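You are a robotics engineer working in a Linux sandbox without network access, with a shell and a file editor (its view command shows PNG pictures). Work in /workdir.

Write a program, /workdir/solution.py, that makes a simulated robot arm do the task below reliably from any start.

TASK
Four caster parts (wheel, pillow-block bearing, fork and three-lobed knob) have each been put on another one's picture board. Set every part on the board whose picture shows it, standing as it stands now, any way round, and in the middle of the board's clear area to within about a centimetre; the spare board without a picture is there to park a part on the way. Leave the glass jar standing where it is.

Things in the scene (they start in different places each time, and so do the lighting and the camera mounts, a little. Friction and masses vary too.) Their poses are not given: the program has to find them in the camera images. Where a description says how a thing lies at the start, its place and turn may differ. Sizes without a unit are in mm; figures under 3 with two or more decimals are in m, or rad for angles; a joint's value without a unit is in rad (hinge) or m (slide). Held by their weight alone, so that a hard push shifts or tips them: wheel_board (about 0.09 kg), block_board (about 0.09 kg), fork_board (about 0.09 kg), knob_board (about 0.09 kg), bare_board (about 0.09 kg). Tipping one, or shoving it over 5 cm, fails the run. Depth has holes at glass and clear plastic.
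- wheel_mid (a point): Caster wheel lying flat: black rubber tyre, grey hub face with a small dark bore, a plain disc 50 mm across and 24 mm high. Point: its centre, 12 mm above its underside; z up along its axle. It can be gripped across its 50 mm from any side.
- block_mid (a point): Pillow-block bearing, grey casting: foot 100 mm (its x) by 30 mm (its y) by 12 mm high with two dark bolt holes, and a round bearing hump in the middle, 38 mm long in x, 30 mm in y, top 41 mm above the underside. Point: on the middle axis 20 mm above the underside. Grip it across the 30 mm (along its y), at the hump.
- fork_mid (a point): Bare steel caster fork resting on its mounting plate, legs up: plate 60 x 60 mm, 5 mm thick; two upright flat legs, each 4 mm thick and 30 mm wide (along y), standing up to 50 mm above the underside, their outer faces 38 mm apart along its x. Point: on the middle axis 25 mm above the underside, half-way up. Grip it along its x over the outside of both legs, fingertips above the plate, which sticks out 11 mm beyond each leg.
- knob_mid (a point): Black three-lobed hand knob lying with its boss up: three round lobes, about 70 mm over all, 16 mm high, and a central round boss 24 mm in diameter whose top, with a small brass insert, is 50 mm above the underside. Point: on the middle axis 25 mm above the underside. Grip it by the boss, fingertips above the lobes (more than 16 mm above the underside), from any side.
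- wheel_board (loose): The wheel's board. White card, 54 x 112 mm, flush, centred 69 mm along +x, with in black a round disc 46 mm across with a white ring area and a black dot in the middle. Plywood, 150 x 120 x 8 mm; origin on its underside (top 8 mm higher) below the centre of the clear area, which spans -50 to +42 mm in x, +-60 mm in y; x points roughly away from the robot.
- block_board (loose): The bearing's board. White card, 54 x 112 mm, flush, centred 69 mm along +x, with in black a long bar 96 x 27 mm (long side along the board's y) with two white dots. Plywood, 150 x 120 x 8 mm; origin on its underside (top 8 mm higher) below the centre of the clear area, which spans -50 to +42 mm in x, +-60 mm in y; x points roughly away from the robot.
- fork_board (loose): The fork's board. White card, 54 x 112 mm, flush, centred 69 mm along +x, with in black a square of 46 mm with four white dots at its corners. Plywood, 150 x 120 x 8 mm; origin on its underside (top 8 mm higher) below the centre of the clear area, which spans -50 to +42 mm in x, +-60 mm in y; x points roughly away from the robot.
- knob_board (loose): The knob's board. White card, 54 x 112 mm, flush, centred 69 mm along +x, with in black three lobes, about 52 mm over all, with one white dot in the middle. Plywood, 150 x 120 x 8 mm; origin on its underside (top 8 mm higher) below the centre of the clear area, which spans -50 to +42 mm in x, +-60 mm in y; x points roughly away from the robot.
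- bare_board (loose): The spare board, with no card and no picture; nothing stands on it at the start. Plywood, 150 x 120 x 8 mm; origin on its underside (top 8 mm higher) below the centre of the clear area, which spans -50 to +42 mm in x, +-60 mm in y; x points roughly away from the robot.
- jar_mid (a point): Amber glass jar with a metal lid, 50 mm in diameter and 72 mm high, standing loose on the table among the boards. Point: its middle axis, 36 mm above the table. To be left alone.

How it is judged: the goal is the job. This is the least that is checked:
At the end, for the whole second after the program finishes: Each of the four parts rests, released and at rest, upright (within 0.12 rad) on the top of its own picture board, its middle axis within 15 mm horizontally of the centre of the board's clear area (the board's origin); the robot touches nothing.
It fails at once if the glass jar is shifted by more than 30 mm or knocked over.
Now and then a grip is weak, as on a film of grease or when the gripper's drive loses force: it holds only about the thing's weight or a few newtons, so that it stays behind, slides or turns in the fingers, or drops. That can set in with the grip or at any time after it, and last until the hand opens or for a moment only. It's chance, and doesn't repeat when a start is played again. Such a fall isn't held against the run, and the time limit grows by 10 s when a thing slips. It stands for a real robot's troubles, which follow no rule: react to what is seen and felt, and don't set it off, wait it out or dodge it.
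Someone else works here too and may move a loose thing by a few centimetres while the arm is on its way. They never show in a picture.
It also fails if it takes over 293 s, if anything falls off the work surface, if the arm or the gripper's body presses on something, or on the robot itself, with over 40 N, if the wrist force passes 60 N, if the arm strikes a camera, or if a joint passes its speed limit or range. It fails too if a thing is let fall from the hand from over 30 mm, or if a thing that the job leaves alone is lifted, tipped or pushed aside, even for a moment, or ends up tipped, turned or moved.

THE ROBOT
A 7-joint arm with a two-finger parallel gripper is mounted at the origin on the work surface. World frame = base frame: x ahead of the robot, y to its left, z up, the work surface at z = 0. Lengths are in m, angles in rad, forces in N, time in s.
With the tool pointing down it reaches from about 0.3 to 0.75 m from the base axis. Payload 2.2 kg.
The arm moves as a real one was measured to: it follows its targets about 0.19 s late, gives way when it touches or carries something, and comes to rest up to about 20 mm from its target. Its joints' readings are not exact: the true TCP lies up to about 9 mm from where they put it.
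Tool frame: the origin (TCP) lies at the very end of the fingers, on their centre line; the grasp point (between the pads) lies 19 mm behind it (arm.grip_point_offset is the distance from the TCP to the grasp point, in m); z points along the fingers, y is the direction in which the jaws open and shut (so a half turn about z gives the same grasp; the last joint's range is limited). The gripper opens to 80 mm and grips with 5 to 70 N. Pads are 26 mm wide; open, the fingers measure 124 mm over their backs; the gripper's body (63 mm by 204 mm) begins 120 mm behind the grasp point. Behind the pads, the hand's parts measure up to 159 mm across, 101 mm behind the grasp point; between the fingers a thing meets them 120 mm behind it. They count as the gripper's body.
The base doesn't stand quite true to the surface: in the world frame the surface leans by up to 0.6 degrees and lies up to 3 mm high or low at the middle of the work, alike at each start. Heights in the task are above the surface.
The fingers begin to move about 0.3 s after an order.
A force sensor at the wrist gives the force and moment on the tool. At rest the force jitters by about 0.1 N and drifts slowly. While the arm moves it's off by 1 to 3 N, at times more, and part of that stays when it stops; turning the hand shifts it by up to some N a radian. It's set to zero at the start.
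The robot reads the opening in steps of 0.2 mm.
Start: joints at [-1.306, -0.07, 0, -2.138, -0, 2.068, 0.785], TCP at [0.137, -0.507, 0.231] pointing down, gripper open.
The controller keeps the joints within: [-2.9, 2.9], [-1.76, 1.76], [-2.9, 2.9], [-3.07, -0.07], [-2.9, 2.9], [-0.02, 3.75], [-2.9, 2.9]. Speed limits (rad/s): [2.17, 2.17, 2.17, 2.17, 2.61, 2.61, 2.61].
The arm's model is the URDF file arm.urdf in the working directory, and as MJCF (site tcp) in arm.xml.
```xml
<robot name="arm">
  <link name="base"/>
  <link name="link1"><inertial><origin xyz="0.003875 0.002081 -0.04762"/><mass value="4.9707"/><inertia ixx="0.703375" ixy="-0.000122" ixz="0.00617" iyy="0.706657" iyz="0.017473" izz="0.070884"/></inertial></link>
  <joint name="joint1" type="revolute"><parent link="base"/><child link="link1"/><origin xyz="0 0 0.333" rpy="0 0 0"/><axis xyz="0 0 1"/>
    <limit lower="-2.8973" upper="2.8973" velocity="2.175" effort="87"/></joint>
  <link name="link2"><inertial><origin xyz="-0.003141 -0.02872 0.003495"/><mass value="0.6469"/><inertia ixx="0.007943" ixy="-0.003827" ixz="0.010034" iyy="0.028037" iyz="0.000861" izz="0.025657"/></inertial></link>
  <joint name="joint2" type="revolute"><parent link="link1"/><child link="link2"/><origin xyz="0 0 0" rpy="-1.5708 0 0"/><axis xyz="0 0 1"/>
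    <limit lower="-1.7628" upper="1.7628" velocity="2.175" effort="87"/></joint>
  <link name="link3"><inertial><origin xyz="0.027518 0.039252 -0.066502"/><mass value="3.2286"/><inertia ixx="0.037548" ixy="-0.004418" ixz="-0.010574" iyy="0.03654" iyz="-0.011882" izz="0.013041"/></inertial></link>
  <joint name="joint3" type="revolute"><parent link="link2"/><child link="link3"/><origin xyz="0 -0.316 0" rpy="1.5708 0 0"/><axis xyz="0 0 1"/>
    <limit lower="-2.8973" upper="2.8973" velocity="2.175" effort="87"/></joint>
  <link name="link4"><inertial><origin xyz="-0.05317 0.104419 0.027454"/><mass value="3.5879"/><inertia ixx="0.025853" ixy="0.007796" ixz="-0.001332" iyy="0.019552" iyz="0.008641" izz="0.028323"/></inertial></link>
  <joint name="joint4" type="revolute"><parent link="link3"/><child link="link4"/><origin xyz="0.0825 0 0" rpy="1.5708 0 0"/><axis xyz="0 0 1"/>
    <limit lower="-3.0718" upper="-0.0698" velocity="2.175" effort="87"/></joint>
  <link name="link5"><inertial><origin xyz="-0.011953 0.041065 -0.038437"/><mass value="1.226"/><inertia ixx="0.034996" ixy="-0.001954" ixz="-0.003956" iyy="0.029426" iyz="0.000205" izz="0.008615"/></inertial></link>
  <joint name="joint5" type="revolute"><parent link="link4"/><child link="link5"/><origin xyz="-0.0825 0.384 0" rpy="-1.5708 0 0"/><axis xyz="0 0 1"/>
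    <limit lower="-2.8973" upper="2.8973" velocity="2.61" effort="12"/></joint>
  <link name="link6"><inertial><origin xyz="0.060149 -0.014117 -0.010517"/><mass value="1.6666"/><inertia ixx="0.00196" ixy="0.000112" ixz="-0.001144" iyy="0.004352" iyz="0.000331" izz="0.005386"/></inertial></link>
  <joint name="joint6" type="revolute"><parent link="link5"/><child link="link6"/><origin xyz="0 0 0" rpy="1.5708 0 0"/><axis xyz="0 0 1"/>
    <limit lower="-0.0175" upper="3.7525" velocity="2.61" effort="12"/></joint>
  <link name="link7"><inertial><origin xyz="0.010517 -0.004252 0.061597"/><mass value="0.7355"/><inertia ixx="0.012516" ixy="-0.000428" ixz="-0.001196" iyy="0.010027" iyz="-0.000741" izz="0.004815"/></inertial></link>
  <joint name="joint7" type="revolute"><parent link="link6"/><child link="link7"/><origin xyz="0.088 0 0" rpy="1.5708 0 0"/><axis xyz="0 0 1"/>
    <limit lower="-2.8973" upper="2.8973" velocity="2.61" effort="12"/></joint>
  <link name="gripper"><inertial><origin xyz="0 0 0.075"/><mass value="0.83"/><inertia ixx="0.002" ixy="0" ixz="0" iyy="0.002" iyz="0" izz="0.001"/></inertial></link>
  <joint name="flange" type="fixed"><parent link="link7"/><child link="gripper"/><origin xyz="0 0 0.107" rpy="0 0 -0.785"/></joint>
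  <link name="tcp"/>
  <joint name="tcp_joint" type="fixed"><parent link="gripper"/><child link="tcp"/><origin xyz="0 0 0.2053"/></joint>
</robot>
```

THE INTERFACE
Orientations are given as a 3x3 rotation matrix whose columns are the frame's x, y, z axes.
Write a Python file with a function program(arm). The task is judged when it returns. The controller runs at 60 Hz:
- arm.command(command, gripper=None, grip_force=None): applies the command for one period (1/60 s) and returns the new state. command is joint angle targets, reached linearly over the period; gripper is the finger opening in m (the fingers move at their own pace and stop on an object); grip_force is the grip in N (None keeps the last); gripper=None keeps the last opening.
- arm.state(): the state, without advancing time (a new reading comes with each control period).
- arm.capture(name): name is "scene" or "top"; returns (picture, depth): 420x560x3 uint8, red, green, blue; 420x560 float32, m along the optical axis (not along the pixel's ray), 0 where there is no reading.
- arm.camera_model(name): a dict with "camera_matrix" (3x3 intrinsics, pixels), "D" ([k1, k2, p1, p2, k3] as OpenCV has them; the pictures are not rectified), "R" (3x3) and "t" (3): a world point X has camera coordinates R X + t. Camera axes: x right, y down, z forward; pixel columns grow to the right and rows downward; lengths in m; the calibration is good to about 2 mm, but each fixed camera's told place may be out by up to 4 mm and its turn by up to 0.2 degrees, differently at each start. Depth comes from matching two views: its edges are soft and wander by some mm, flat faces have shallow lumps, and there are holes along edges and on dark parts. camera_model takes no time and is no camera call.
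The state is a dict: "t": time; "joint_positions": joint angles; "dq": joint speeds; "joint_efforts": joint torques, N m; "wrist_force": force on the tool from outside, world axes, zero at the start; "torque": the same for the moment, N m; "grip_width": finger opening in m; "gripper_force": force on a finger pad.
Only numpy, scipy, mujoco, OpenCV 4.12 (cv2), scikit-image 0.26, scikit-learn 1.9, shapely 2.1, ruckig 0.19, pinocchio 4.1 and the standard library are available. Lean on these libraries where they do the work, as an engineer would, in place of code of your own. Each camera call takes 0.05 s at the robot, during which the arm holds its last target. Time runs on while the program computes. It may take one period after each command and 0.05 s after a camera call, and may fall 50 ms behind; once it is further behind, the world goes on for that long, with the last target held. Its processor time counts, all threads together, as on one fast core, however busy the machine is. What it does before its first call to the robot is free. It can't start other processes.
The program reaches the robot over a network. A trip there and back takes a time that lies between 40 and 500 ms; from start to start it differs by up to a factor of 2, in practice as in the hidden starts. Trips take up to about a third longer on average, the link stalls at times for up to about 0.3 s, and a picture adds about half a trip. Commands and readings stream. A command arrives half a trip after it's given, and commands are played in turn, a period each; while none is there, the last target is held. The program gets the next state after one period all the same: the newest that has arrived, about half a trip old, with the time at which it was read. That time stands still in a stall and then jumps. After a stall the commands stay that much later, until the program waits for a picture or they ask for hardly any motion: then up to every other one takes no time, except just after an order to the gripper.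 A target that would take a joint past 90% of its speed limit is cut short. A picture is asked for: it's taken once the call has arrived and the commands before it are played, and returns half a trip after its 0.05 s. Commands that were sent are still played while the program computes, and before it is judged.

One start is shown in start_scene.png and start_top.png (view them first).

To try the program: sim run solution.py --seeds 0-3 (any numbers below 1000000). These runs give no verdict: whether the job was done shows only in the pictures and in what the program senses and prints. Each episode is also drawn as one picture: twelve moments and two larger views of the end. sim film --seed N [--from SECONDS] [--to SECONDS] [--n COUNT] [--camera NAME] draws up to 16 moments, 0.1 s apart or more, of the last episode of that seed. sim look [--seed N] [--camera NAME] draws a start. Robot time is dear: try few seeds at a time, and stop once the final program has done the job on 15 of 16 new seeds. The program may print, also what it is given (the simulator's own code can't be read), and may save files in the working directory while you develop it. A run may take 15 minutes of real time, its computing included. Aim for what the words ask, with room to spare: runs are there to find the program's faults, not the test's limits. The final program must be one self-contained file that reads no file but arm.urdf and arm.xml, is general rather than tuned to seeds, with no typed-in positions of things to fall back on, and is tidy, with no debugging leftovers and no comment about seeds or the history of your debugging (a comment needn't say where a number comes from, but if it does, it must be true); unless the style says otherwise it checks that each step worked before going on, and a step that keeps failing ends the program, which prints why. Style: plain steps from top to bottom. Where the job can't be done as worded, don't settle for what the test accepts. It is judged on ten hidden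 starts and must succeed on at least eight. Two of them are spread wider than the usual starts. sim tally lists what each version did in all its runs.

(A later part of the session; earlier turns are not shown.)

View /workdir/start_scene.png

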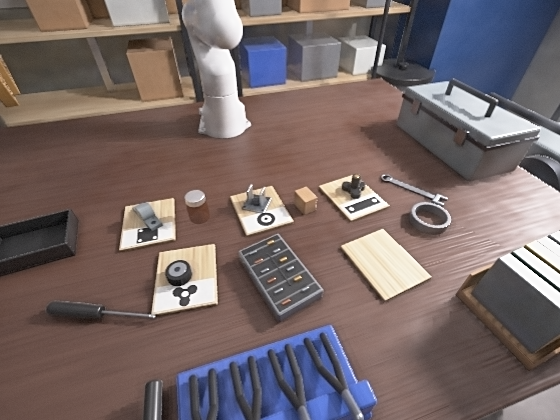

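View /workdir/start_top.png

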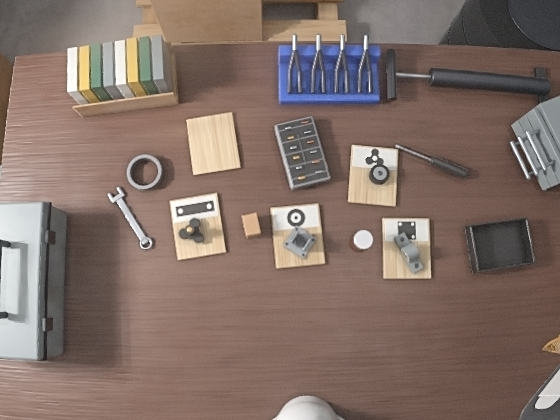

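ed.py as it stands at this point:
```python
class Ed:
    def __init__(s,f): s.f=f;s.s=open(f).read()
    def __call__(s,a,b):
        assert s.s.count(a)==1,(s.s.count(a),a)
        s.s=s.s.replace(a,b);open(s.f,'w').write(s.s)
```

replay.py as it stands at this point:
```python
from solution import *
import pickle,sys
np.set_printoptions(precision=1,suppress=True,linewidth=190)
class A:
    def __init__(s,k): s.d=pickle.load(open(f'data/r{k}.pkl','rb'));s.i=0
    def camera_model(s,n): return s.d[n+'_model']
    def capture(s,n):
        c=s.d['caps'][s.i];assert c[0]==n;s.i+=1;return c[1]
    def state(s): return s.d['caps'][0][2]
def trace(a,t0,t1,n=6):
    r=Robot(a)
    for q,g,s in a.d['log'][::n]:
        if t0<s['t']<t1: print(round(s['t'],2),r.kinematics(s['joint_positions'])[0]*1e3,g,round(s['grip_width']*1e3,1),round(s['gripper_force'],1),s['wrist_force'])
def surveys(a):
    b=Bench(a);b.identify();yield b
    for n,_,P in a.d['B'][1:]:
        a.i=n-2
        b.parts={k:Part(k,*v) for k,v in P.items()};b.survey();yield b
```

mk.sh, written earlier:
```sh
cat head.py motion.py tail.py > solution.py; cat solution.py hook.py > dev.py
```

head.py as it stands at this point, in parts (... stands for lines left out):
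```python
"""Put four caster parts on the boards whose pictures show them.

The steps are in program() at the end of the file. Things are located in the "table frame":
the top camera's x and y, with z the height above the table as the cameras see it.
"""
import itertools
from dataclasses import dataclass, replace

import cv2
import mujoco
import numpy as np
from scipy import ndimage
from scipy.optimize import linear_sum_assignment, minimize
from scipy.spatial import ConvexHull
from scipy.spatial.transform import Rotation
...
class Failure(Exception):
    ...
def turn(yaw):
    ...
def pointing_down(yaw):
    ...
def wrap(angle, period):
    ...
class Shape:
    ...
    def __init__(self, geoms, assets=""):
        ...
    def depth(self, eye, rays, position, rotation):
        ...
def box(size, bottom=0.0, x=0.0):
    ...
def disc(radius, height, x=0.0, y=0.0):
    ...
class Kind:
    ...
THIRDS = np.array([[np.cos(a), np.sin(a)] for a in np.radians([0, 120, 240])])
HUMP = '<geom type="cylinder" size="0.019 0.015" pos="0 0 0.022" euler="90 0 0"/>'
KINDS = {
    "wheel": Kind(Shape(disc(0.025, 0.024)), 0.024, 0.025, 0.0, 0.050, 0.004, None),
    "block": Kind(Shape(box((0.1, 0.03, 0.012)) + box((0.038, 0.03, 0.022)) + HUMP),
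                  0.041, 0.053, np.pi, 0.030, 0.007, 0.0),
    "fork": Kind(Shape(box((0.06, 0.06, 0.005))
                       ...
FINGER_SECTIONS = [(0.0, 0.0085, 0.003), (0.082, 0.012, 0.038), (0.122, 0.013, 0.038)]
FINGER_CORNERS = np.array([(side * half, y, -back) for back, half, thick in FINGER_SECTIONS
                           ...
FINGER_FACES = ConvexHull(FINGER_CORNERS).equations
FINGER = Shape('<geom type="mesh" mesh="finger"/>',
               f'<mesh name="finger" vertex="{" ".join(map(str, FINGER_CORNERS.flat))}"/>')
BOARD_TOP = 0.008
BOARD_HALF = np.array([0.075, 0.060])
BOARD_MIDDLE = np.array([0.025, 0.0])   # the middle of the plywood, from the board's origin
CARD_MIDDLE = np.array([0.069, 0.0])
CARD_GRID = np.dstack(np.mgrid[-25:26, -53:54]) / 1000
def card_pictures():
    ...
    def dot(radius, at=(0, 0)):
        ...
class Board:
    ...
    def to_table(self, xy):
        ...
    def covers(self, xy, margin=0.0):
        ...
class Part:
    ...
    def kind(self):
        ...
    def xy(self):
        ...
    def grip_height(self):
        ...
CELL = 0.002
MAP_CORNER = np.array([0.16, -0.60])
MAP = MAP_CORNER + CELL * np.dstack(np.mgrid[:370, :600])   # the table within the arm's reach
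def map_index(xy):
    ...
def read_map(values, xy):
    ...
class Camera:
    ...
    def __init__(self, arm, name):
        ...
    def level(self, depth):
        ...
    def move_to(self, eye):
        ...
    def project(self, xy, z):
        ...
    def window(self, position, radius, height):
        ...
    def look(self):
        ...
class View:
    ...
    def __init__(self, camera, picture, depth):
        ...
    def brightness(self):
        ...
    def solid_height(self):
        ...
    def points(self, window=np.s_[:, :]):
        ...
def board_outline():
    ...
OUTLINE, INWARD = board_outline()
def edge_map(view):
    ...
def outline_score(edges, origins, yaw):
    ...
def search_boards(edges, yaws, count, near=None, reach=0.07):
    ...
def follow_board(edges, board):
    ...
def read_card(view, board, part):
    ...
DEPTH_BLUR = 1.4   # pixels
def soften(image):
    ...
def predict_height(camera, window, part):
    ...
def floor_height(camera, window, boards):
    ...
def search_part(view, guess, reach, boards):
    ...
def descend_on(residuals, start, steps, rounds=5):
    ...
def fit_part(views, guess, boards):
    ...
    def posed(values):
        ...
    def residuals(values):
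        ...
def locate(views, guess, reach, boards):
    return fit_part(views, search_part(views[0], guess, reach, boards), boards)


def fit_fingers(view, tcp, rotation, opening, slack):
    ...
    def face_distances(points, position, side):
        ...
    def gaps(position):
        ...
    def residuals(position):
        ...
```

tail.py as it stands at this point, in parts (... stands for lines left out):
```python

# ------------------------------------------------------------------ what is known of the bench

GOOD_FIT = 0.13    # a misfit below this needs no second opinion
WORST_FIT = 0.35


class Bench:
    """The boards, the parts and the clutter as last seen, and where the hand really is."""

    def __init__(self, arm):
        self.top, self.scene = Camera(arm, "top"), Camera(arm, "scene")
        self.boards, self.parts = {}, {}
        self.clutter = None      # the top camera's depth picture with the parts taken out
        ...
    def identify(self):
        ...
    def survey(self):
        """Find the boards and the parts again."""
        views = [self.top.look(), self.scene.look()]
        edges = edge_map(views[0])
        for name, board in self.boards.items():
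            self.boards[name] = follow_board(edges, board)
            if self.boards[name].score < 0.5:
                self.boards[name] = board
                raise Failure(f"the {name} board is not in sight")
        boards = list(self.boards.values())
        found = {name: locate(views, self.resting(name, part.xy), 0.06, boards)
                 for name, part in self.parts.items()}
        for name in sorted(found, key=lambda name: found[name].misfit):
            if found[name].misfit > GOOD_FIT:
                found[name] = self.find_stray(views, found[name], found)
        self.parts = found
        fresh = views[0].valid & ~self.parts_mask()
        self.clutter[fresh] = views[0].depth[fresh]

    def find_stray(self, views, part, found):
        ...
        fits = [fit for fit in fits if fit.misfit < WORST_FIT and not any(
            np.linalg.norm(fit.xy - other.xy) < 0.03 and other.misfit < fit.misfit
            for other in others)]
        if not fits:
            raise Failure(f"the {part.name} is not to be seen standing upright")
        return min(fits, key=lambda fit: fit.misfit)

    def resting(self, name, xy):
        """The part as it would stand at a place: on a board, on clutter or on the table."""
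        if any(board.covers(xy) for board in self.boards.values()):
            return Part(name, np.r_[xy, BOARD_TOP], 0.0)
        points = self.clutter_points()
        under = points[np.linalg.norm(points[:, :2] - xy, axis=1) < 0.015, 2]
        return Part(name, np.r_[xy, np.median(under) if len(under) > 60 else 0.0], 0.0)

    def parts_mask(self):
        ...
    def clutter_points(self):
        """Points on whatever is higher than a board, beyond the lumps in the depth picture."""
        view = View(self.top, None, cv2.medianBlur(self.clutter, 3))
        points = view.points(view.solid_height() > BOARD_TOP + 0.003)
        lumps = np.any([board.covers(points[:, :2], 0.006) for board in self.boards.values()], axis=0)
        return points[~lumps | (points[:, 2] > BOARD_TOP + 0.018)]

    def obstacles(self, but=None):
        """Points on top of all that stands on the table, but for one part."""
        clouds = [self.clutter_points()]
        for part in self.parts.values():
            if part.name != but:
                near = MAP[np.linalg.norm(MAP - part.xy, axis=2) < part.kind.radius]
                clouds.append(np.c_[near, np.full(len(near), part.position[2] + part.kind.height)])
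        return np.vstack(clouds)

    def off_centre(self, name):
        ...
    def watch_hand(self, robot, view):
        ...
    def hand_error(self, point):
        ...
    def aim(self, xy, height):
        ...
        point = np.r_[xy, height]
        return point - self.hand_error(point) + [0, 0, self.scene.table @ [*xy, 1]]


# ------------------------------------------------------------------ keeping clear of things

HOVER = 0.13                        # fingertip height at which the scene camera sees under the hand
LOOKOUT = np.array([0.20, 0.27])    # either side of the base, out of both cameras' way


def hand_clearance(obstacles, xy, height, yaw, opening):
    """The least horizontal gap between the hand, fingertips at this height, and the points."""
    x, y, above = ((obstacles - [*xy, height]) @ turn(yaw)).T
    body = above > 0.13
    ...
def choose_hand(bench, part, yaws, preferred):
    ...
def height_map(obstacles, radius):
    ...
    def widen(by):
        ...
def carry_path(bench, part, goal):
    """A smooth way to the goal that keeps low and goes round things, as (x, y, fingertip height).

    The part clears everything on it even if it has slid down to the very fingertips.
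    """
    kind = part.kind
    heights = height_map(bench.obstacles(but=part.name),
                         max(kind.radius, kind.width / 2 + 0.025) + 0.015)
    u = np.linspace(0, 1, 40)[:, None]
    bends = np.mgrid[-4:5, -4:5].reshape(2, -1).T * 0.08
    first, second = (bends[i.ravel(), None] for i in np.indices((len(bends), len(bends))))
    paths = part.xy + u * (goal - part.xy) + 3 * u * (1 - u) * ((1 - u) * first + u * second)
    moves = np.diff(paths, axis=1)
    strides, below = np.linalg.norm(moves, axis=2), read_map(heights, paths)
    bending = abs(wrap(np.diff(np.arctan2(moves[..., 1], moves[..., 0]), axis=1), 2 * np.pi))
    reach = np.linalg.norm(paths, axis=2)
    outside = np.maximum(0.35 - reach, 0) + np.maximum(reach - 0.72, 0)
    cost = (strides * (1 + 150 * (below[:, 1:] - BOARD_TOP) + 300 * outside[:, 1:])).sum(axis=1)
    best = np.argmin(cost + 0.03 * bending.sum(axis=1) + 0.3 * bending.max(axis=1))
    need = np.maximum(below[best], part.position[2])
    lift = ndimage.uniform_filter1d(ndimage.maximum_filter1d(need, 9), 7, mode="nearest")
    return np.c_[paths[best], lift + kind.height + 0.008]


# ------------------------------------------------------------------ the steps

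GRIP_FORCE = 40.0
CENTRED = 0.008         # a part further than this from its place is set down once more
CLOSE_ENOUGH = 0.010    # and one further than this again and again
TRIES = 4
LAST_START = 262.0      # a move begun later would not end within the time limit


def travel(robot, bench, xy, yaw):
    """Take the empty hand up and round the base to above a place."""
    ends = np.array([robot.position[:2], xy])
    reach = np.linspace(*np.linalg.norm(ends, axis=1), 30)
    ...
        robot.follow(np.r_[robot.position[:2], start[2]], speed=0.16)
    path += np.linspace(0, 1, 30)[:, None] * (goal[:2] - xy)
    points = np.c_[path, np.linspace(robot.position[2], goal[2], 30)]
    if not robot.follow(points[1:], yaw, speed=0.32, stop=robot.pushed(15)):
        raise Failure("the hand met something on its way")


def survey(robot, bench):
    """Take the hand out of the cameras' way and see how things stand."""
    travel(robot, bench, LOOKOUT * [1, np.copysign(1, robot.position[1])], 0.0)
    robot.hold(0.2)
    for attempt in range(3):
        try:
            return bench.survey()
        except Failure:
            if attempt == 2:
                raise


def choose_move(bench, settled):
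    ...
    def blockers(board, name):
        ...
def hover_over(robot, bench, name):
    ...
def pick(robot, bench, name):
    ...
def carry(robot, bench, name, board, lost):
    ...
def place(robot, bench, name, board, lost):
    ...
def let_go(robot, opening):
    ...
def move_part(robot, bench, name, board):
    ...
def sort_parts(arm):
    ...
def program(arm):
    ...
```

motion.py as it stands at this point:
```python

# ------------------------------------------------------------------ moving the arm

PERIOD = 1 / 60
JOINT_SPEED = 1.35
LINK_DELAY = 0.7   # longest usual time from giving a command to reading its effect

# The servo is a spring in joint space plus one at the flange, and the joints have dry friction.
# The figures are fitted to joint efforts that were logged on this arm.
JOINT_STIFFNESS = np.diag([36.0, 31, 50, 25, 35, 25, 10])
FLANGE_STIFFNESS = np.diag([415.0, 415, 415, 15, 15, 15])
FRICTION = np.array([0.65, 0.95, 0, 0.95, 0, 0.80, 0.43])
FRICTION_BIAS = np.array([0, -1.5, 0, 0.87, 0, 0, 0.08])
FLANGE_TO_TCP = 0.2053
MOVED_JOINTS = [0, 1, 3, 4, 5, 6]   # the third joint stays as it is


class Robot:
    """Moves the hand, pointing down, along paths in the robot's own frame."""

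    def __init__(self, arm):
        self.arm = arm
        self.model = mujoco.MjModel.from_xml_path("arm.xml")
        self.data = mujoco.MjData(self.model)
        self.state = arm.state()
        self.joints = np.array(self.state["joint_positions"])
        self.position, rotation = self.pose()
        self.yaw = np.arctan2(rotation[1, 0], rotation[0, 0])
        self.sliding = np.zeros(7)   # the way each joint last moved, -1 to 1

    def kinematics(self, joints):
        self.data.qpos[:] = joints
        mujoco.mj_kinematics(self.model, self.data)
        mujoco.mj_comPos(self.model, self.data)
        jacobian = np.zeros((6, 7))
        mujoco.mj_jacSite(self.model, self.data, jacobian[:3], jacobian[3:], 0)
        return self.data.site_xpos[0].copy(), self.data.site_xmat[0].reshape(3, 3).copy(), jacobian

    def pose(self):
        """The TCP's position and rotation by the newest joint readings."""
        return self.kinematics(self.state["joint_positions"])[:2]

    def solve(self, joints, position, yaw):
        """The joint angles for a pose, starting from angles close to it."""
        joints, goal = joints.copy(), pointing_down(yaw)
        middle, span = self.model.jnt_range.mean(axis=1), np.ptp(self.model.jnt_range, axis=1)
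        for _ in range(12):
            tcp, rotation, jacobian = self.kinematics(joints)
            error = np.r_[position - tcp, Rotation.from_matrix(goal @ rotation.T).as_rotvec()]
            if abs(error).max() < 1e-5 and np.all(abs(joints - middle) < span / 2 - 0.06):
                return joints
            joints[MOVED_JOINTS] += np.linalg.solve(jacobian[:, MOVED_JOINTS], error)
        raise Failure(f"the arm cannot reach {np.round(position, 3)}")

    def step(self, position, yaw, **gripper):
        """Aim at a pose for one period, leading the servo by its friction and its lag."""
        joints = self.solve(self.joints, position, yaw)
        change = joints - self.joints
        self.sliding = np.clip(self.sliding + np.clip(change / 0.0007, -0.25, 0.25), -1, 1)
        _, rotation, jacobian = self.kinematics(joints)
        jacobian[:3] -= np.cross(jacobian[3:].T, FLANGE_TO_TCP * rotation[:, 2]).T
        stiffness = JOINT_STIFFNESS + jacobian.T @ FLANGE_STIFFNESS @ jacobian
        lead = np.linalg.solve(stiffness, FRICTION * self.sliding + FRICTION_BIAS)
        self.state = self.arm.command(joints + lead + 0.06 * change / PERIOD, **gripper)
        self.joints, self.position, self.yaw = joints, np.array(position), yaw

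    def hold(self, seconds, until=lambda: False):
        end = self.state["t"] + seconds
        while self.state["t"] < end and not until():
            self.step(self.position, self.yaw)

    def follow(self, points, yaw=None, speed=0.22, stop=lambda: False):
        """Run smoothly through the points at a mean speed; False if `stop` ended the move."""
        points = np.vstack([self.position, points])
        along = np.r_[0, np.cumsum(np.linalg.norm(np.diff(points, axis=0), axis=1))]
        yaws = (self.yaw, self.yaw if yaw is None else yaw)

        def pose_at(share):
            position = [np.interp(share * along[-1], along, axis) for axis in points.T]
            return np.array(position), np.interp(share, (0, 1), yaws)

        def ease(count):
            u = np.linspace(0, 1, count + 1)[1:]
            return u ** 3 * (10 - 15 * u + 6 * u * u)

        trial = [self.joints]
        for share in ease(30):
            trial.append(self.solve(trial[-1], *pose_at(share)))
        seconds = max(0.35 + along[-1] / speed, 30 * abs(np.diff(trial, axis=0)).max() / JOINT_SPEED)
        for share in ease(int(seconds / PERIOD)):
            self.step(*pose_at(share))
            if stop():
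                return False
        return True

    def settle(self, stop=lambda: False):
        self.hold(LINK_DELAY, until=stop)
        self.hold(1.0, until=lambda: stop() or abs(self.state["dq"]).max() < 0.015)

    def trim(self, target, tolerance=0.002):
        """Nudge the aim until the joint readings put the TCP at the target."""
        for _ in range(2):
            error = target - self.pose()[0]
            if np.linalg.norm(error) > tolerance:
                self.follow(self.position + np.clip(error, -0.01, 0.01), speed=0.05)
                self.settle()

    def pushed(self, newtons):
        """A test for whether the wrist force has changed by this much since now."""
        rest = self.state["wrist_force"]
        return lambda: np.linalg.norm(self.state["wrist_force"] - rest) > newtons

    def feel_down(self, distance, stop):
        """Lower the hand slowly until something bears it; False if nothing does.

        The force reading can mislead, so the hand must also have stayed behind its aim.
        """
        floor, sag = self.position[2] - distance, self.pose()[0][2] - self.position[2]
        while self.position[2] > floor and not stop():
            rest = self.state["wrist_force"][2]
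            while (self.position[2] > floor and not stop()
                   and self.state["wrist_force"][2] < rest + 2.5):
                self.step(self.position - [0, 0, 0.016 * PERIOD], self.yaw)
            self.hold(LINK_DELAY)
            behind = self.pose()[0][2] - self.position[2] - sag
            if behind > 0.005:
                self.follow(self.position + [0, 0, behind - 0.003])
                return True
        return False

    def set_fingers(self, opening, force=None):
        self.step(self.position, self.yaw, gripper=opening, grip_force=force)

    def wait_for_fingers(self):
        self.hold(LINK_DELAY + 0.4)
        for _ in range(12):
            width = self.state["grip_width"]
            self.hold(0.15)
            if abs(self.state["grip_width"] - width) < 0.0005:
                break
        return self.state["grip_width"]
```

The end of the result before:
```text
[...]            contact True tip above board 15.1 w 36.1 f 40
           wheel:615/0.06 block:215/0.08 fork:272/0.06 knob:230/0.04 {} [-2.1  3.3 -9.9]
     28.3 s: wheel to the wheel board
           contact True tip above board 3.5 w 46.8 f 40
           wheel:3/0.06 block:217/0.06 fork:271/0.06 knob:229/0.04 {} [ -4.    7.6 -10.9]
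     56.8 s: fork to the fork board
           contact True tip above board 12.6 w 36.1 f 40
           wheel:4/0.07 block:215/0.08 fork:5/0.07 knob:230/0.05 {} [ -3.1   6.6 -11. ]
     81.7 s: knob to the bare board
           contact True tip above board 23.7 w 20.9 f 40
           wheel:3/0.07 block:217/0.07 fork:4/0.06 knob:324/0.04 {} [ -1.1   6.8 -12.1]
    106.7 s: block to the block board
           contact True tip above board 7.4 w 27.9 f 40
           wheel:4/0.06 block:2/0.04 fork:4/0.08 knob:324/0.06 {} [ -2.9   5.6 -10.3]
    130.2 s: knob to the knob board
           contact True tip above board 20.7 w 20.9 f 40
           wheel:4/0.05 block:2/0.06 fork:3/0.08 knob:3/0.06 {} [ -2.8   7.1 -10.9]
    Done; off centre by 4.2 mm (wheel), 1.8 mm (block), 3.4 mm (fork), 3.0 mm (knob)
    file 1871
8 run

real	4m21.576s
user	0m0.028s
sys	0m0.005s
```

```bash
cd /workdir; python - <<'E'
from ed import Ed
r=Ed('head.py')
r('''    return fit_part(views, search_part(views[0], guess, reach, boards), boards)
''','''    """The best fit to all the views, starting from where each of them finds the part."""
    fits = [fit_part(views, search_part(view, guess, reach, boards), boards) for view in views]
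    return min(fits, key=lambda part: part.misfit)
''')
r=Ed('tail.py')
a=r.s.index('        boards = list(self.boards.values())\n        found');b=r.s.index('    def resting(')
r(r.s[a:b],'''        found = {name: self.find(views, name, part.xy, 0.06) for name, part in self.parts.items()}
        for name in sorted(found, key=lambda name: found[name].misfit):
            if found[name].misfit > GOOD_FIT or mistaken(found[name], found):
                fits = [self.find(views, name, xy, 0.04) for xy in self.new_things(views[0])]
                fits = [fit for fit in [found[name], *fits] if not mistaken(fit, found)]
                if not fits:
                    raise Failure(f"the {name} is not to be seen standing upright")
                found[name] = min(fits, key=lambda fit: fit.misfit)
        self.parts = found
        fresh = views[0].valid & ~self.parts_mask()
        self.clutter[fresh] = views[0].depth[fresh]

    def find(self, views, name, xy, reach):
        """Fit a part near a place, at the height of whatever it turns out to stand on."""
        boards = list(self.boards.values())
        part = locate(views, self.resting(name, xy), reach, boards)
        there = self.resting(name, part.xy)
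        if abs(there.position[2] - part.position[2]) > 0.004:
            part = locate(views, there, 0.015, boards)
        return part

    def new_things(self, top):
        """The places where something stands that is not known as clutter."""
        before = cv2.dilate(View(self.top, None, self.clutter).solid_height(), np.ones((3, 3)))
        new = top.valid & (top.solid_height() > np.maximum(before, BOARD_TOP) + 0.007)
        labels, count = ndimage.label(ndimage.binary_opening(new))
        blobs = (labels == label for label in range(1, count + 1))
        return [top.points(blob)[:, :2].mean(axis=0) for blob in blobs if blob.sum() > 25]

''')
r('''class Bench:''','''def mistaken(fit, parts):
    """Whether a fit is too poor, or lies where another part fits better."""
    return fit.misfit > WORST_FIT or any(
        other.name != fit.name and other.misfit < fit.misfit
        and np.linalg.norm(other.xy - fit.xy) < 0.03 for other in parts.values())


class Bench:''')
r("def obstacles(self, but=None):","def obstacles(self, but=None, margin=0.0):")
r("< part.kind.radius]","< part.kind.radius + margin]")
r('''but for one part."""''','''but for one part; the other parts,
        which someone may move, are widened by the margin."""''')
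r("bench.obstacles(but=part.name),","bench.obstacles(but=part.name, margin=0.03),")
a=r.s.index('def survey(robot')
r(r.s[a:],'''def persist(look):
    """Take up to three looks, since each depth picture has its own flaws."""
    for _ in range(2):
        with contextlib.suppress(Failure):
            return look()
    return look()


def choose_move(bench, setbacks, touched_up):
    """The next part to move and the board for it, or None when all are in place."""
    def in_the_way(board, name):
        return [other for other in bench.parts.values() if other.name != name
                and bench.boards[board].covers(other.xy, other.kind.radius / 2)]

    waiting = [name for name in sorted(KINDS, key=setbacks.get)
               if bench.off_centre(name) > (CLOSE_ENOUGH if name in touched_up else CENTRED)]
    if not waiting:
        return None
    for name in waiting:
        if not in_the_way(name, name):
            return name, name
    part = min((other for name in waiting for other in in_the_way(name, name)),
               key=lambda other: np.linalg.norm(other.xy - bench.boards["bare"].origin))
    if in_the_way("bare", part.name):
        raise Failure(f"there is no free board to park the {part.name} on")
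    return part.name, "bare"


def hover_over(robot, bench, name):
    """Bring the open hand above a part and look at both; returns the hand's turn and opening."""
    part, kind = bench.parts[name], KINDS[name]
    if robot.state["gripper_force"] > 0.5:
        raise Failure("the hand is not empty")
    to_camera = bench.scene.eye[:2] - part.xy
    yaws = ANY_YAW if kind.hand_yaw is None else part.yaw + kind.hand_yaw + HALF_TURNS
    yaw, opening = choose_hand(bench, part, yaws, np.arctan2(to_camera[1], to_camera[0]))
    robot.set_fingers(opening)
    travel(robot, bench, part.xy, yaw)
    robot.settle()

    view = bench.scene.look()
    robot.hold(0.05)
    bench.watch_hand(robot, view)
    seen = locate([view], part, 0.06, list(bench.boards.values()))
    twist = 0.0 if kind.hand_yaw is None else wrap(seen.yaw - part.yaw, np.pi)
    if seen.misfit > WORST_FIT or np.linalg.norm(seen.xy - part.xy) > 0.012 or abs(twist) > 0.3:
        raise Failure(f"the {name} is no longer where it was")
    bench.parts[name] = seen
    return yaw + twist / 2, opening


def grip(robot, bench, name, yaw, opening):
    """Go down round a part and close the fingers; returns a test for whether it has left them."""
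    part, kind, bumped = bench.parts[name], KINDS[name], robot.pushed(7)
    target = bench.aim(part.xy, part.grip_height)
    robot.follow(target + [0, 0, kind.height - kind.tip_height + 0.015], yaw, speed=0.12)
    robot.follow(target, speed=0.05, stop=bumped)
    robot.settle(stop=bumped)
    if bumped() or robot.pose()[0][2] > target[2] + 0.008:
        raise Failure(f"the fingers came down on something at the {name}")
    robot.trim(target)
    robot.set_fingers(0.0, GRIP_FORCE)
    width = robot.wait_for_fingers()
    if not -0.007 < width - kind.width < 0.003:   # the pads give by some millimetres
        let_go(robot, opening)
        raise Failure(f"the fingers closed to {1000 * width:.0f} mm at the {name}")
    return lambda: robot.state["grip_width"] < width / 2 and robot.state["gripper_force"] < 0.5


def carry(robot, bench, name, board, lost):
    """Lift the part and take it above a board; returns the opening with which to let go."""
    part, goal = bench.parts[name], bench.resting(name, board.origin)
    # Only when it lies across the board does the block fit the clear area.
    yaws = board.yaw + (np.pi / 2 + HALF_TURNS if name == "block" else ANY_YAW)
    yaw, opening = choose_hand(bench, goal, yaws, robot.yaw)
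    path = np.array([bench.aim(point[:2], point[2]) for point in carry_path(bench, part, goal.xy)])
    robot.follow(np.r_[robot.position[:2], path[0, 2]], speed=0.07)
    robot.settle(stop=lost)
    if lost():
        raise Failure(f"the {name} stayed behind")

    bumped = robot.pushed(12)
    arrived = robot.follow(path[1:], yaw, speed=0.18, stop=lambda: lost() or bumped())
    robot.settle(stop=lost)
    if lost() or not arrived:
        bench.parts[name] = bench.resting(name, robot.pose()[0][:2])
        raise Failure(f"the {name} {'fell' if lost() else 'met something'} on the way")
    bench.parts[name] = goal
    return opening


def board_has_moved(bench, board):
    """Look at the board under the hand, and note it if it lies elsewhere now."""
    known = bench.boards[board]
    seen = follow_board(edge_map(bench.scene.look()), known)
    moved = seen.score > 0.45 and np.linalg.norm(seen.origin - known.origin) > 0.007
    if moved:
        bench.boards[board] = seen
    return moved


def set_down(robot, bench, name, lost):
    """Centre the part and lower it until the board bears it."""
    part, kind = bench.parts[name], KINDS[name]
    target = bench.aim(part.xy, BOARD_TOP + kind.height + CARRY_GAP)
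    if robot.position[2] > target[2] + 0.003:
        robot.follow(target, speed=0.06, stop=lost)
        robot.settle()
    robot.trim(target)
    if not robot.feel_down(kind.height - kind.tip_height + CARRY_GAP + 0.02, stop=lost):
        raise Failure(f"the {name} fell at the board" if lost()
                      else f"no board was felt under the {name}")


def let_go(robot, opening):
    robot.set_fingers(opening)
    if robot.wait_for_fingers() < opening - 0.004:
        raise Failure("the fingers do not open")


def move_part(robot, bench, name, board):
    """Move one part to a board; if that goes wrong, set it down where the hand is."""
    yaw, opening = hover_over(robot, bench, name)
    lost = grip(robot, bench, name, yaw, opening)
    try:
        opening = carry(robot, bench, name, bench.boards[board], lost)
        if board_has_moved(bench, board):
            opening = carry(robot, bench, name, bench.boards[board], lost)
        set_down(robot, bench, name, lost)
    except Failure:
        if robot.feel_down(robot.position[2] + 0.02, stop=lost):
            let_go(robot, KINDS[name].width + 0.018)
        raise
    let_go(robot, opening)


def program(arm):
    bench = Bench(arm)
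    setbacks, touched_up = dict.fromkeys(KINDS, 0), set()
    try:
        # 1. Find the boards, their pictures and the parts.
        persist(bench.identify)
        robot = Robot(arm)

        # 2. Choose a part whose board is free, or else one to park on the spare board.
        while move := choose_move(bench, setbacks, touched_up):
            name, board = move
            if setbacks[name] >= TRIES:
                raise Failure(f"moving the {name} went wrong {TRIES} times")
            if robot.state["t"] > LAST_START:
                raise Failure(f"there is no time left to move the {name}")
            if board == name and bench.off_centre(name) < 0.015:
                touched_up.add(name)

            # 3. Move it.
            print(f"{robot.state['t']:5.1f} s: {name} to the {board} board")
            try:
                move_part(robot, bench, name, board)
            except Failure as trouble:
                print(f"{robot.state['t']:5.1f} s: {trouble}")

            # 4. Take the hand out of the cameras' way and see what came of it.
            travel(robot, bench, LOOKOUT * [1, np.copysign(1, robot.position[1])], 0.0)
            robot.hold(0.2)
            persist(bench.survey)
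            miss = np.linalg.norm(bench.parts[name].xy - bench.boards[board].origin)
            setbacks[name] = 0 if miss < CENTRED else setbacks[name] + 1
    except Failure as reason:
        print(f"Stopped: {reason}.")
        return
    print("Done. Off centre:", ", ".join(
        f"{name} {1000 * bench.off_centre(name):.0f} mm" for name in KINDS))
''')
r("LAST_START = 262.0 ","LAST_START = 260.0 ")
r("GRIP_FORCE = 40.0\n","GRIP_FORCE = 40.0\nANY_YAW = np.arange(-12, 13) * np.pi / 12\nHALF_TURNS = np.arange(-3, 3) * np.pi\n")
r("lift + kind.height + 0.008]","lift + kind.height + CARRY_GAP]")
r("LOOKOUT = np","CARRY_GAP = 0.008                   # under a part that hangs from the very fingertips\nLOOKOUT = np")
Ed('head.py')("import itertools","import contextlib\nimport itertools")
r=Ed('motion.py');r("def trim(self, target, tolerance=0.002)","def trim(self, target)");r("> tolerance:","> 0.0022:")
E
cat > fault.py <<'E'

# ---- fault injection
_p2=program
def program(arm):
    G=globals();rng=np.random.default_rng(int(abs(arm.camera_model('top')['t'][0])*1e7));n=dict(h=0,c=0,g=0)
    def vec(d): a=rng.uniform(0,6.28);return d*np.array([np.cos(a),np.sin(a)])
    H,C,GR,F=hover_over,carry,grip,Robot.follow
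    def h(robot,bench,name):
        n['h']+=1
        if n['h']==1:
            p=bench.parts[name];d=vec(.035);print('   INJECT stale part',d*1e3);bench.parts[name]=replace(p,position=p.position+np.r_[d,0],yaw=p.yaw+.3)
        return H(robot,bench,name)
    def g(robot,bench,name,*a):
        n['g']+=1
        if n['g']==3:
            p=bench.parts[name];d=vec(.022);print('   INJECT late move',d*1e3);bench.parts[name]=replace(p,position=p.position+np.r_[d,0])
        return GR(robot,bench,name,*a)
    def c(robot,bench,name,board,lost):
        n['c']+=1
        if n['c']==1:
            k=[k for k,v in bench.boards.items() if v is board][0];d=vec(.035);print('   INJECT stale board',d*1e3)
            board=bench.boards[k]=replace(board,origin=board.origin+d,yaw=board.yaw+.15)
        if n['c'] in(3,6):
            # shed the part from a low height at some point on the way, then close the fingers
            part=bench.parts[name];P=carry_path(bench,part,board.origin)
            low=[i for i in range(8,33) if P[i,2]<BOARD_TOP+part.kind.height+.013] or [39]
            i=rng.choice(low);print('   INJECT drop at',P[i]*1e3)
            path=np.array([bench.aim(p[:2],p[2]) for p in P[:i+1]])
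            robot.follow(np.r_[robot.position[:2],path[0,2]],speed=.07);robot.follow(path[1:],speed=.18)
            robot.follow(bench.aim(P[i,:2],part.kind.tip_height+.022),speed=.07);robot.settle()
            let_go(robot,min(.08,part.kind.width+.02));robot.follow(robot.position+[0,0,.06]);robot.set_fingers(0.);robot.wait_for_fingers()
            bench.parts[name]=bench.resting(name,P[i,:2]+vec(.08))
            raise Failure('injected fall')
        return C(robot,bench,name,board,lost)
    G.update(hover_over=h,carry=c,grip=g,LAST_START=275)
    _p2(arm)
E
sh mk.sh; cat dev.py fault.py > devf.py; python -c "
from replay import *
for b in surveys(A(1871)): print([(round(1e3*b.off_centre(n)),round(float(p.misfit),2)) for n,p in b.parts.items()])
" && time sim run devf.py --seeds 13-16
```

```text
[(615, 0.06), (218, 0.07), (628, 0.15), (228, 0.05)]
[(615, 0.06), (216, 0.07), (272, 0.06), (230, 0.04)]
[(3, 0.06), (218, 0.06), (271, 0.06), (229, 0.04)]
[(4, 0.07), (216, 0.07), (5, 0.07), (229, 0.05)]
[(3, 0.07), (218, 0.07), (4, 0.06), (325, 0.05)]
[(3, 0.05), (2, 0.04), (4, 0.08), (324, 0.06)]
[(4, 0.05), (2, 0.06), (4, 0.08), (3, 0.06)]
seed 13: ran (211.0 s, 10.54 s of it while the program computed)
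  peaks (forces smoothed over 0.04 s; joint_speed as a share of its limit): {'wrist_N': 15.6, 'joint_speed': 0.61}
  printed:
           wheel:276/0.05 block:166/0.05 fork:488/0.10 knob:326/0.05 {} 
      3.8 s: block to the bare board
       INJECT stale part [  7.1 -34.3]
           hover sees block [-6.2 33.6] -15 0.02
      7.5 s: the block is no longer where it was
           wheel:277/0.10 block:166/0.05 fork:489/0.09 knob:325/0.07 {} [  0.6   2.5 -11. ]
      9.4 s: block to the bare board
       INJECT stale board [-22.4 -26.9]
           board seen [21.8 24.9] 0.95
           contact True tip above board 5.0 w 28.1 f 40
           wheel:277/0.08 block:282/0.06 fork:489/0.09 knob:326/0.07 {} [  0.6   2.6 -10.8]
     41.4 s: fork to the fork board
       INJECT drop at [ 683.  -142.7   67.5]
           contact False tip above board 93.0 w 0.5 f 0
     62.0 s: injected fall
           wheel:277/0.07 block:284/0.07 fork:172/0.07 knob:327/0.09 {} [ -0.1   8.3 -10.2]
     64.6 s: wheel to the wheel board
       INJECT late move [ 7.8 20.6]
     73.8 s: the fingers came down on something at the wheel
           wheel:277/0.07 block:282/0.09 fork:172/0.07 knob:326/0.05 {} [-3.5  8.3 -8.3]
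     76.1 s: wheel to the wheel board
           board seen [2.7 3.1] 0.75
           contact True tip above board 3.6 w 46.8 f 40
           wheel:1/0.08 block:282/0.07 fork:172/0.05 knob:326/0.04 {} [-4.1  8.5 -9.5]
    102.1 s: knob to the knob board
           contact True tip above board 14.0 w 21.2 f 22
           wheel:2/0.11 block:283/0.08 fork:172/0.07 knob:7/0.08 {} [ -0.4   6.3 -13.7]
    128.9 s: block to the block board
       INJECT drop at [ 416.6 -250.8   57. ]
           contact False tip above board 87.5 w 0.5 f 0
    148.9 s: injected fall
           wheel:1/0.08 block:200/0.08 fork:172/0.05 knob:6/0.08 {} [ 0.7  2.2 -8.1]
    152.3 s: block to the block board
           hover sees block [-6.  -1.6] -1 0.03
           contact True tip above board 5.0 w 27.9 f 40
           wheel:2/0.08 block:3/0.07 fork:172/0.07 knob:7/0.12 {} [ -0.1   1.4 -10.9]
    180.4 s: fork to the fork board
           contact True tip above board 21.6 w 35.6 f 40
           wheel:2/0.07 block:4/0.07 fork:1/0.06 knob:7/0.05 {} [ 2.4  4.5 -9.8]
    Done. Off centre: wheel 2 mm, block 4 mm, fork 1 mm, knob 7 mm
    file 79112
seed 14: ran (190.17 s, 10.48 s of it while the program computed)
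  peaks (forces smoothed over 0.04 s; joint_speed as a share of its limit): {'wrist_N': 9.02, 'joint_speed': 0.59}
  printed:
           wheel:494/0.04 block:495/0.05 fork:535/0.12 knob:357/0.06 {} 
      3.5 s: wheel to the bare board
       INJECT stale part [ -0.7 -35. ]
           hover sees wheel [-0.5 34.7] -17 0.04
      7.3 s: the wheel is no longer where it was
           wheel:493/0.05 block:494/0.04 fork:536/0.12 knob:358/0.07 {} [ -4.2   7.9 -10.1]
      9.6 s: wheel to the bare board
       INJECT stale board [ 1.2 35. ]
           board seen [ -0.8 -35.7] 0.79
           contact True tip above board 1.3 w 46.5 f 40
           wheel:327/0.06 block:495/0.07 fork:537/0.17 knob:357/0.10 {} [-4.4  8.3 -8.6]
     38.0 s: knob to the knob board
       INJECT drop at [516.7 186.3  66. ]
           contact False tip above board 103.8 w 0.5 f 0
     56.2 s: injected fall
           wheel:328/0.04 block:496/0.05 fork:536/0.14 knob:299/0.11 {} [-6.   6.7 -4.5]
     58.3 s: block to the block board
       INJECT late move [ -8.6 -20.3]
           contact True tip above board 6.9 w 27.9 f 40
           wheel:329/0.05 block:6/0.10 fork:536/0.17 knob:300/0.06 {} [-3.2  6.3 -5.7]
     89.4 s: fork to the fork board
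           contact True tip above board 10.0 w 36.0 f 40
           wheel:328/0.07 block:6/0.09 fork:6/0.09 knob:299/0.08 {} [-6.5  5.9  0.2]
    118.1 s: wheel to the wheel board
       INJECT drop at [356.8  64.7  40.8]
           contact False tip above board 86.0 w 0.5 f 0
    136.2 s: injected fall
           wheel:266/0.05 block:5/0.06 fork:4/0.11 knob:299/0.10 {} [-4.9  7.7 -3. ]
    138.2 s: wheel to the wheel board
           contact True tip above board 13.5 w 45.9 f 40
           wheel:3/0.05 block:4/0.07 fork:5/0.12 knob:300/0.09 {} [-4.7  8.1 -2.3]
    161.2 s: knob to the knob board
           contact True tip above board 24.4 w 20.9 f 39
           wheel:4/0.07 block:6/0.08 fork:4/0.09 knob:5/0.06 {} [-4.9  6.2 -1.9]
    Done. Off centre: wheel 4 mm, block 6 mm, fork 4 mm, knob 5 mm
    file 29331
seed 15: stopped at 231.92 s: the program stopped with an error, or used up its computing time (231.92 s, 10.61 s of it while the program computed)
  peaks (forces smoothed over 0.04 s; joint_speed as a share of its limit): {'wrist_N': 9.93, 'joint_speed': 0.54}
  printed:
    Traceback (most recent call last):
      File "/workdir/devf.py", line 1107, in program
        _p2(arm)
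        ~~~^^^^^
      File "/workdir/devf.py", line 1071, in program
        _pk.dump(dict(log=spy.log,caps=spy.caps,B=B,top_model=arm.camera_model('top'),scene_model=arm.camera_model('scene')),open(f'data/r{k}.pkl','wb'))
        ~~~~~~~~^^^^^^^^^^^^^^^^^^^^^^^^^^^^^^^^^^^^^^^^^^^^^^^^^^^^^^^^^^^^^^^^^^^^^^^^^^^^^^^^^^^^^^^^^^^^^^^^^^^^^^^^^^^^^^^^^^^^^^^^^^^^^^^^^^^^^^^^^
    OSError: [Errno 27] File too large
           wheel:219/0.04 block:202/0.04 fork:266/0.06 knob:193/0.05 {} 
      4.0 s: wheel to the bare board
       INJECT stale part [-35.    0.5]
           hover sees wheel [33.8 -0.1] -17 0.02
      8.0 s: the wheel is no longer where it was
           wheel:219/0.04 block:201/0.06 fork:267/0.09 knob:194/0.04 {} [-5.1  6.2 -8.8]
     10.0 s: wheel to the bare board
       INJECT stale board [-34.9   3.2]
           board seen [37.1 -2.9] 0.95
           contact True tip above board 0.9 w 46.7 f 40
           wheel:240/0.09 block:201/0.07 fork:266/0.08 knob:193/0.06 {} [-4.9  6.4 -9.1]
     38.1 s: knob to the knob board
       INJECT drop at [ 575.  -183.5   66. ]
           contact False tip above board 103.5 w 0.5 f 0
     54.4 s: injected fall
           wheel:241/0.07 block:202/0.06 fork:265/0.06 knob:68/0.11 {} [-4.7  6.  -7.5]
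     56.6 s: wheel to the wheel board
       INJECT late move [21.6  4.3]
     68.0 s: the fingers closed to 40 mm at the wheel
           wheel:249/0.05 block:202/0.04 fork:266/0.07 knob:70/0.09 {} [-5.   6.3 -5.9]
     70.9 s: wheel to the wheel board
           contact True tip above board 3.9 w 46.7 f 40
           wheel:4/0.05 block:202/0.04 fork:266/0.07 knob:69/0.10 {} [-5.   6.1 -7.1]
     97.3 s: knob to the knob board
           contact True tip above board 30.6 w 18.3 f 40
           wheel:5/0.06 block:202/0.04 fork:266/0.08 knob:7/0.04 {} [-5.   5.9 -8.4]
    121.5 s: fork to the bare board
       INJECT drop at [628.5 140.8  66. ]
           contact False tip above board 93.9 w 0.5 f 0
    140.6 s: injected fall
           wheel:4/0.07 block:202/0.04 fork:238/0.06 knob:7/0.04 {} [-5.3  5.2 -4.8]
    144.3 s: fork to the bare board
           contact True tip above board 9.8 w 36.3 f 40
           wheel:4/0.04 block:201/0.06 fork:293/0.06 knob:7/0.04 {} [-4.8  4.9 -5.4]
    171.0 s: block to the block board
           contact True tip above board 6.5 w 27.7 f 40
           wheel:4/0.05 block:1/0.07 fork:293/0.09 knob:7/0.06 {} [-5.7  5.6 -3.2]
    201.8 s: fork to the fork board
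           contact True tip above board 14.2 w 36.0 f 40
           wheel:4/0.07 block:0/0.03 fork:5/0.12 knob:7/0.06 {} [-5.   5.  -4.2]
    Done. Off centre: wheel 4 mm, block 0 mm, fork 5 mm, knob 7 mm
    file 85582
seed 16: stopped at 251.56 s: the program stopped with an error, or used up its computing time (251.56 s, 13.13 s of it while the program computed)
  peaks (forces smoothed over 0.04 s; joint_speed as a share of its limit): {'wrist_N': 10.53, 'joint_speed': 0.59}
  printed:
    Traceback (most recent call last):
      File "/workdir/devf.py", line 1107, in program
        _p2(arm)
        ~~~^^^^^
      File "/workdir/devf.py", line 1071, in program
        _pk.dump(dict(log=spy.log,caps=spy.caps,B=B,top_model=arm.camera_model('top'),scene_model=arm.camera_model('scene')),open(f'data/r{k}.pkl','wb'))
        ~~~~~~~~^^^^^^^^^^^^^^^^^^^^^^^^^^^^^^^^^^^^^^^^^^^^^^^^^^^^^^^^^^^^^^^^^^^^^^^^^^^^^^^^^^^^^^^^^^^^^^^^^^^^^^^^^^^^^^^^^^^^^^^^^^^^^^^^^^^^^^^^^
    OSError: [Errno 27] File too large
           wheel:482/0.05 block:384/0.04 fork:405/0.12 knob:489/0.04 {} 
      4.1 s: knob to the bare board
       INJECT stale part [26.9 22.4]
           hover sees knob [-28.6 -24. ] -22 0.02
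      7.7 s: the knob is no longer where it was
           wheel:483/0.06 block:383/0.04 fork:404/0.19 knob:490/0.04 {} [ -3.9  -3.3 -11.8]
      9.3 s: knob to the bare board
       INJECT stale board [-34.8  -3.9]
           board seen [35.4  2.9] 0.91
           contact True tip above board 20.8 w 20.9 f 40
           wheel:481/0.06 block:383/0.04 fork:405/0.13 knob:290/0.06 {} [ -4.   -3.4 -11.5]
     37.5 s: wheel to the wheel board
       INJECT drop at [328.4 153.8  40. ]
           contact False tip above board 85.7 w 0.5 f 0
     58.2 s: injected fall
           wheel:429/0.07 block:383/0.03 fork:404/0.14 knob:291/0.06 {} [-5.2  1.2 -9.9]
     59.9 s: knob to the knob board
       INJECT late move [  3.1 -21.8]
           contact True tip above board 23.9 w 20.8 f 40
           wheel:425/0.07 block:383/0.05 fork:404/0.15 knob:5/0.06 {} [ -4.3  -1.8 -12.3]
     84.0 s: wheel to the wheel board
           contact True tip above board 10.3 w 46.3 f 40
           wheel:4/0.05 block:383/0.04 fork:405/0.17 knob:5/0.05 {} [-6.   1.1 -5.9]
    110.2 s: block to the bare board
       INJECT drop at [ 571.1 -169.4   57. ]
           contact False tip above board 87.3 w 0.5 f 0
    130.2 s: injected fall
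           wheel:5/0.07 block:332/0.17 fork:406/0.14 knob:5/0.08 {'fork': 2} [ -1.7  -2.2 -13.1]
    132.6 s: block to the bare board
           board seen [ 3.9 -1.2] 0.76
           contact True tip above board 5.0 w 28.7 f 39
           wheel:5/0.06 block:299/0.04 fork:405/0.13 knob:6/0.06 {'fork': 2} [ -2.7  -2.5 -12.5]
    162.7 s: fork to the fork board
           contact True tip above board 14.7 w 36.0 f 40
           wheel:4/0.06 block:301/0.07 fork:4/0.07 knob:5/0.06 {} [ -2.9   0.8 -12.7]
    194.6 s: block to the block board
           contact False tip above board 42.5 w 14.7 f 0
    210.3 s: the block stayed behind
           wheel:5/0.04 block:300/0.05 fork:5/0.06 knob:5/0.07 {} [-2.4 -1.8 -8.8]
    214.4 s: block to the block board
           contact True tip above board 6.8 w 27.9 f 40
           wheel:5/0.06 block:2/0.05 fork:5/0.09 knob:3/0.07 {} [ -2.7  -2.1 -10.7]
    Done. Off centre: wheel 5 mm, block 2 mm, fork 5 mm, knob 3 mm
    file 10899
seed 13 drawn, picture: /workdir/pics/film_30_13.png
seed 14 drawn, picture: /workdir/pics/film_30_14.png
seed 15 drawn, picture: /workdir/pics/film_30_15.png
seed 16 drawn, picture: /workdir/pics/film_30_16.png
4 run

real	3m2.411s
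user	0m0.023s
sys	0m0.004s
```

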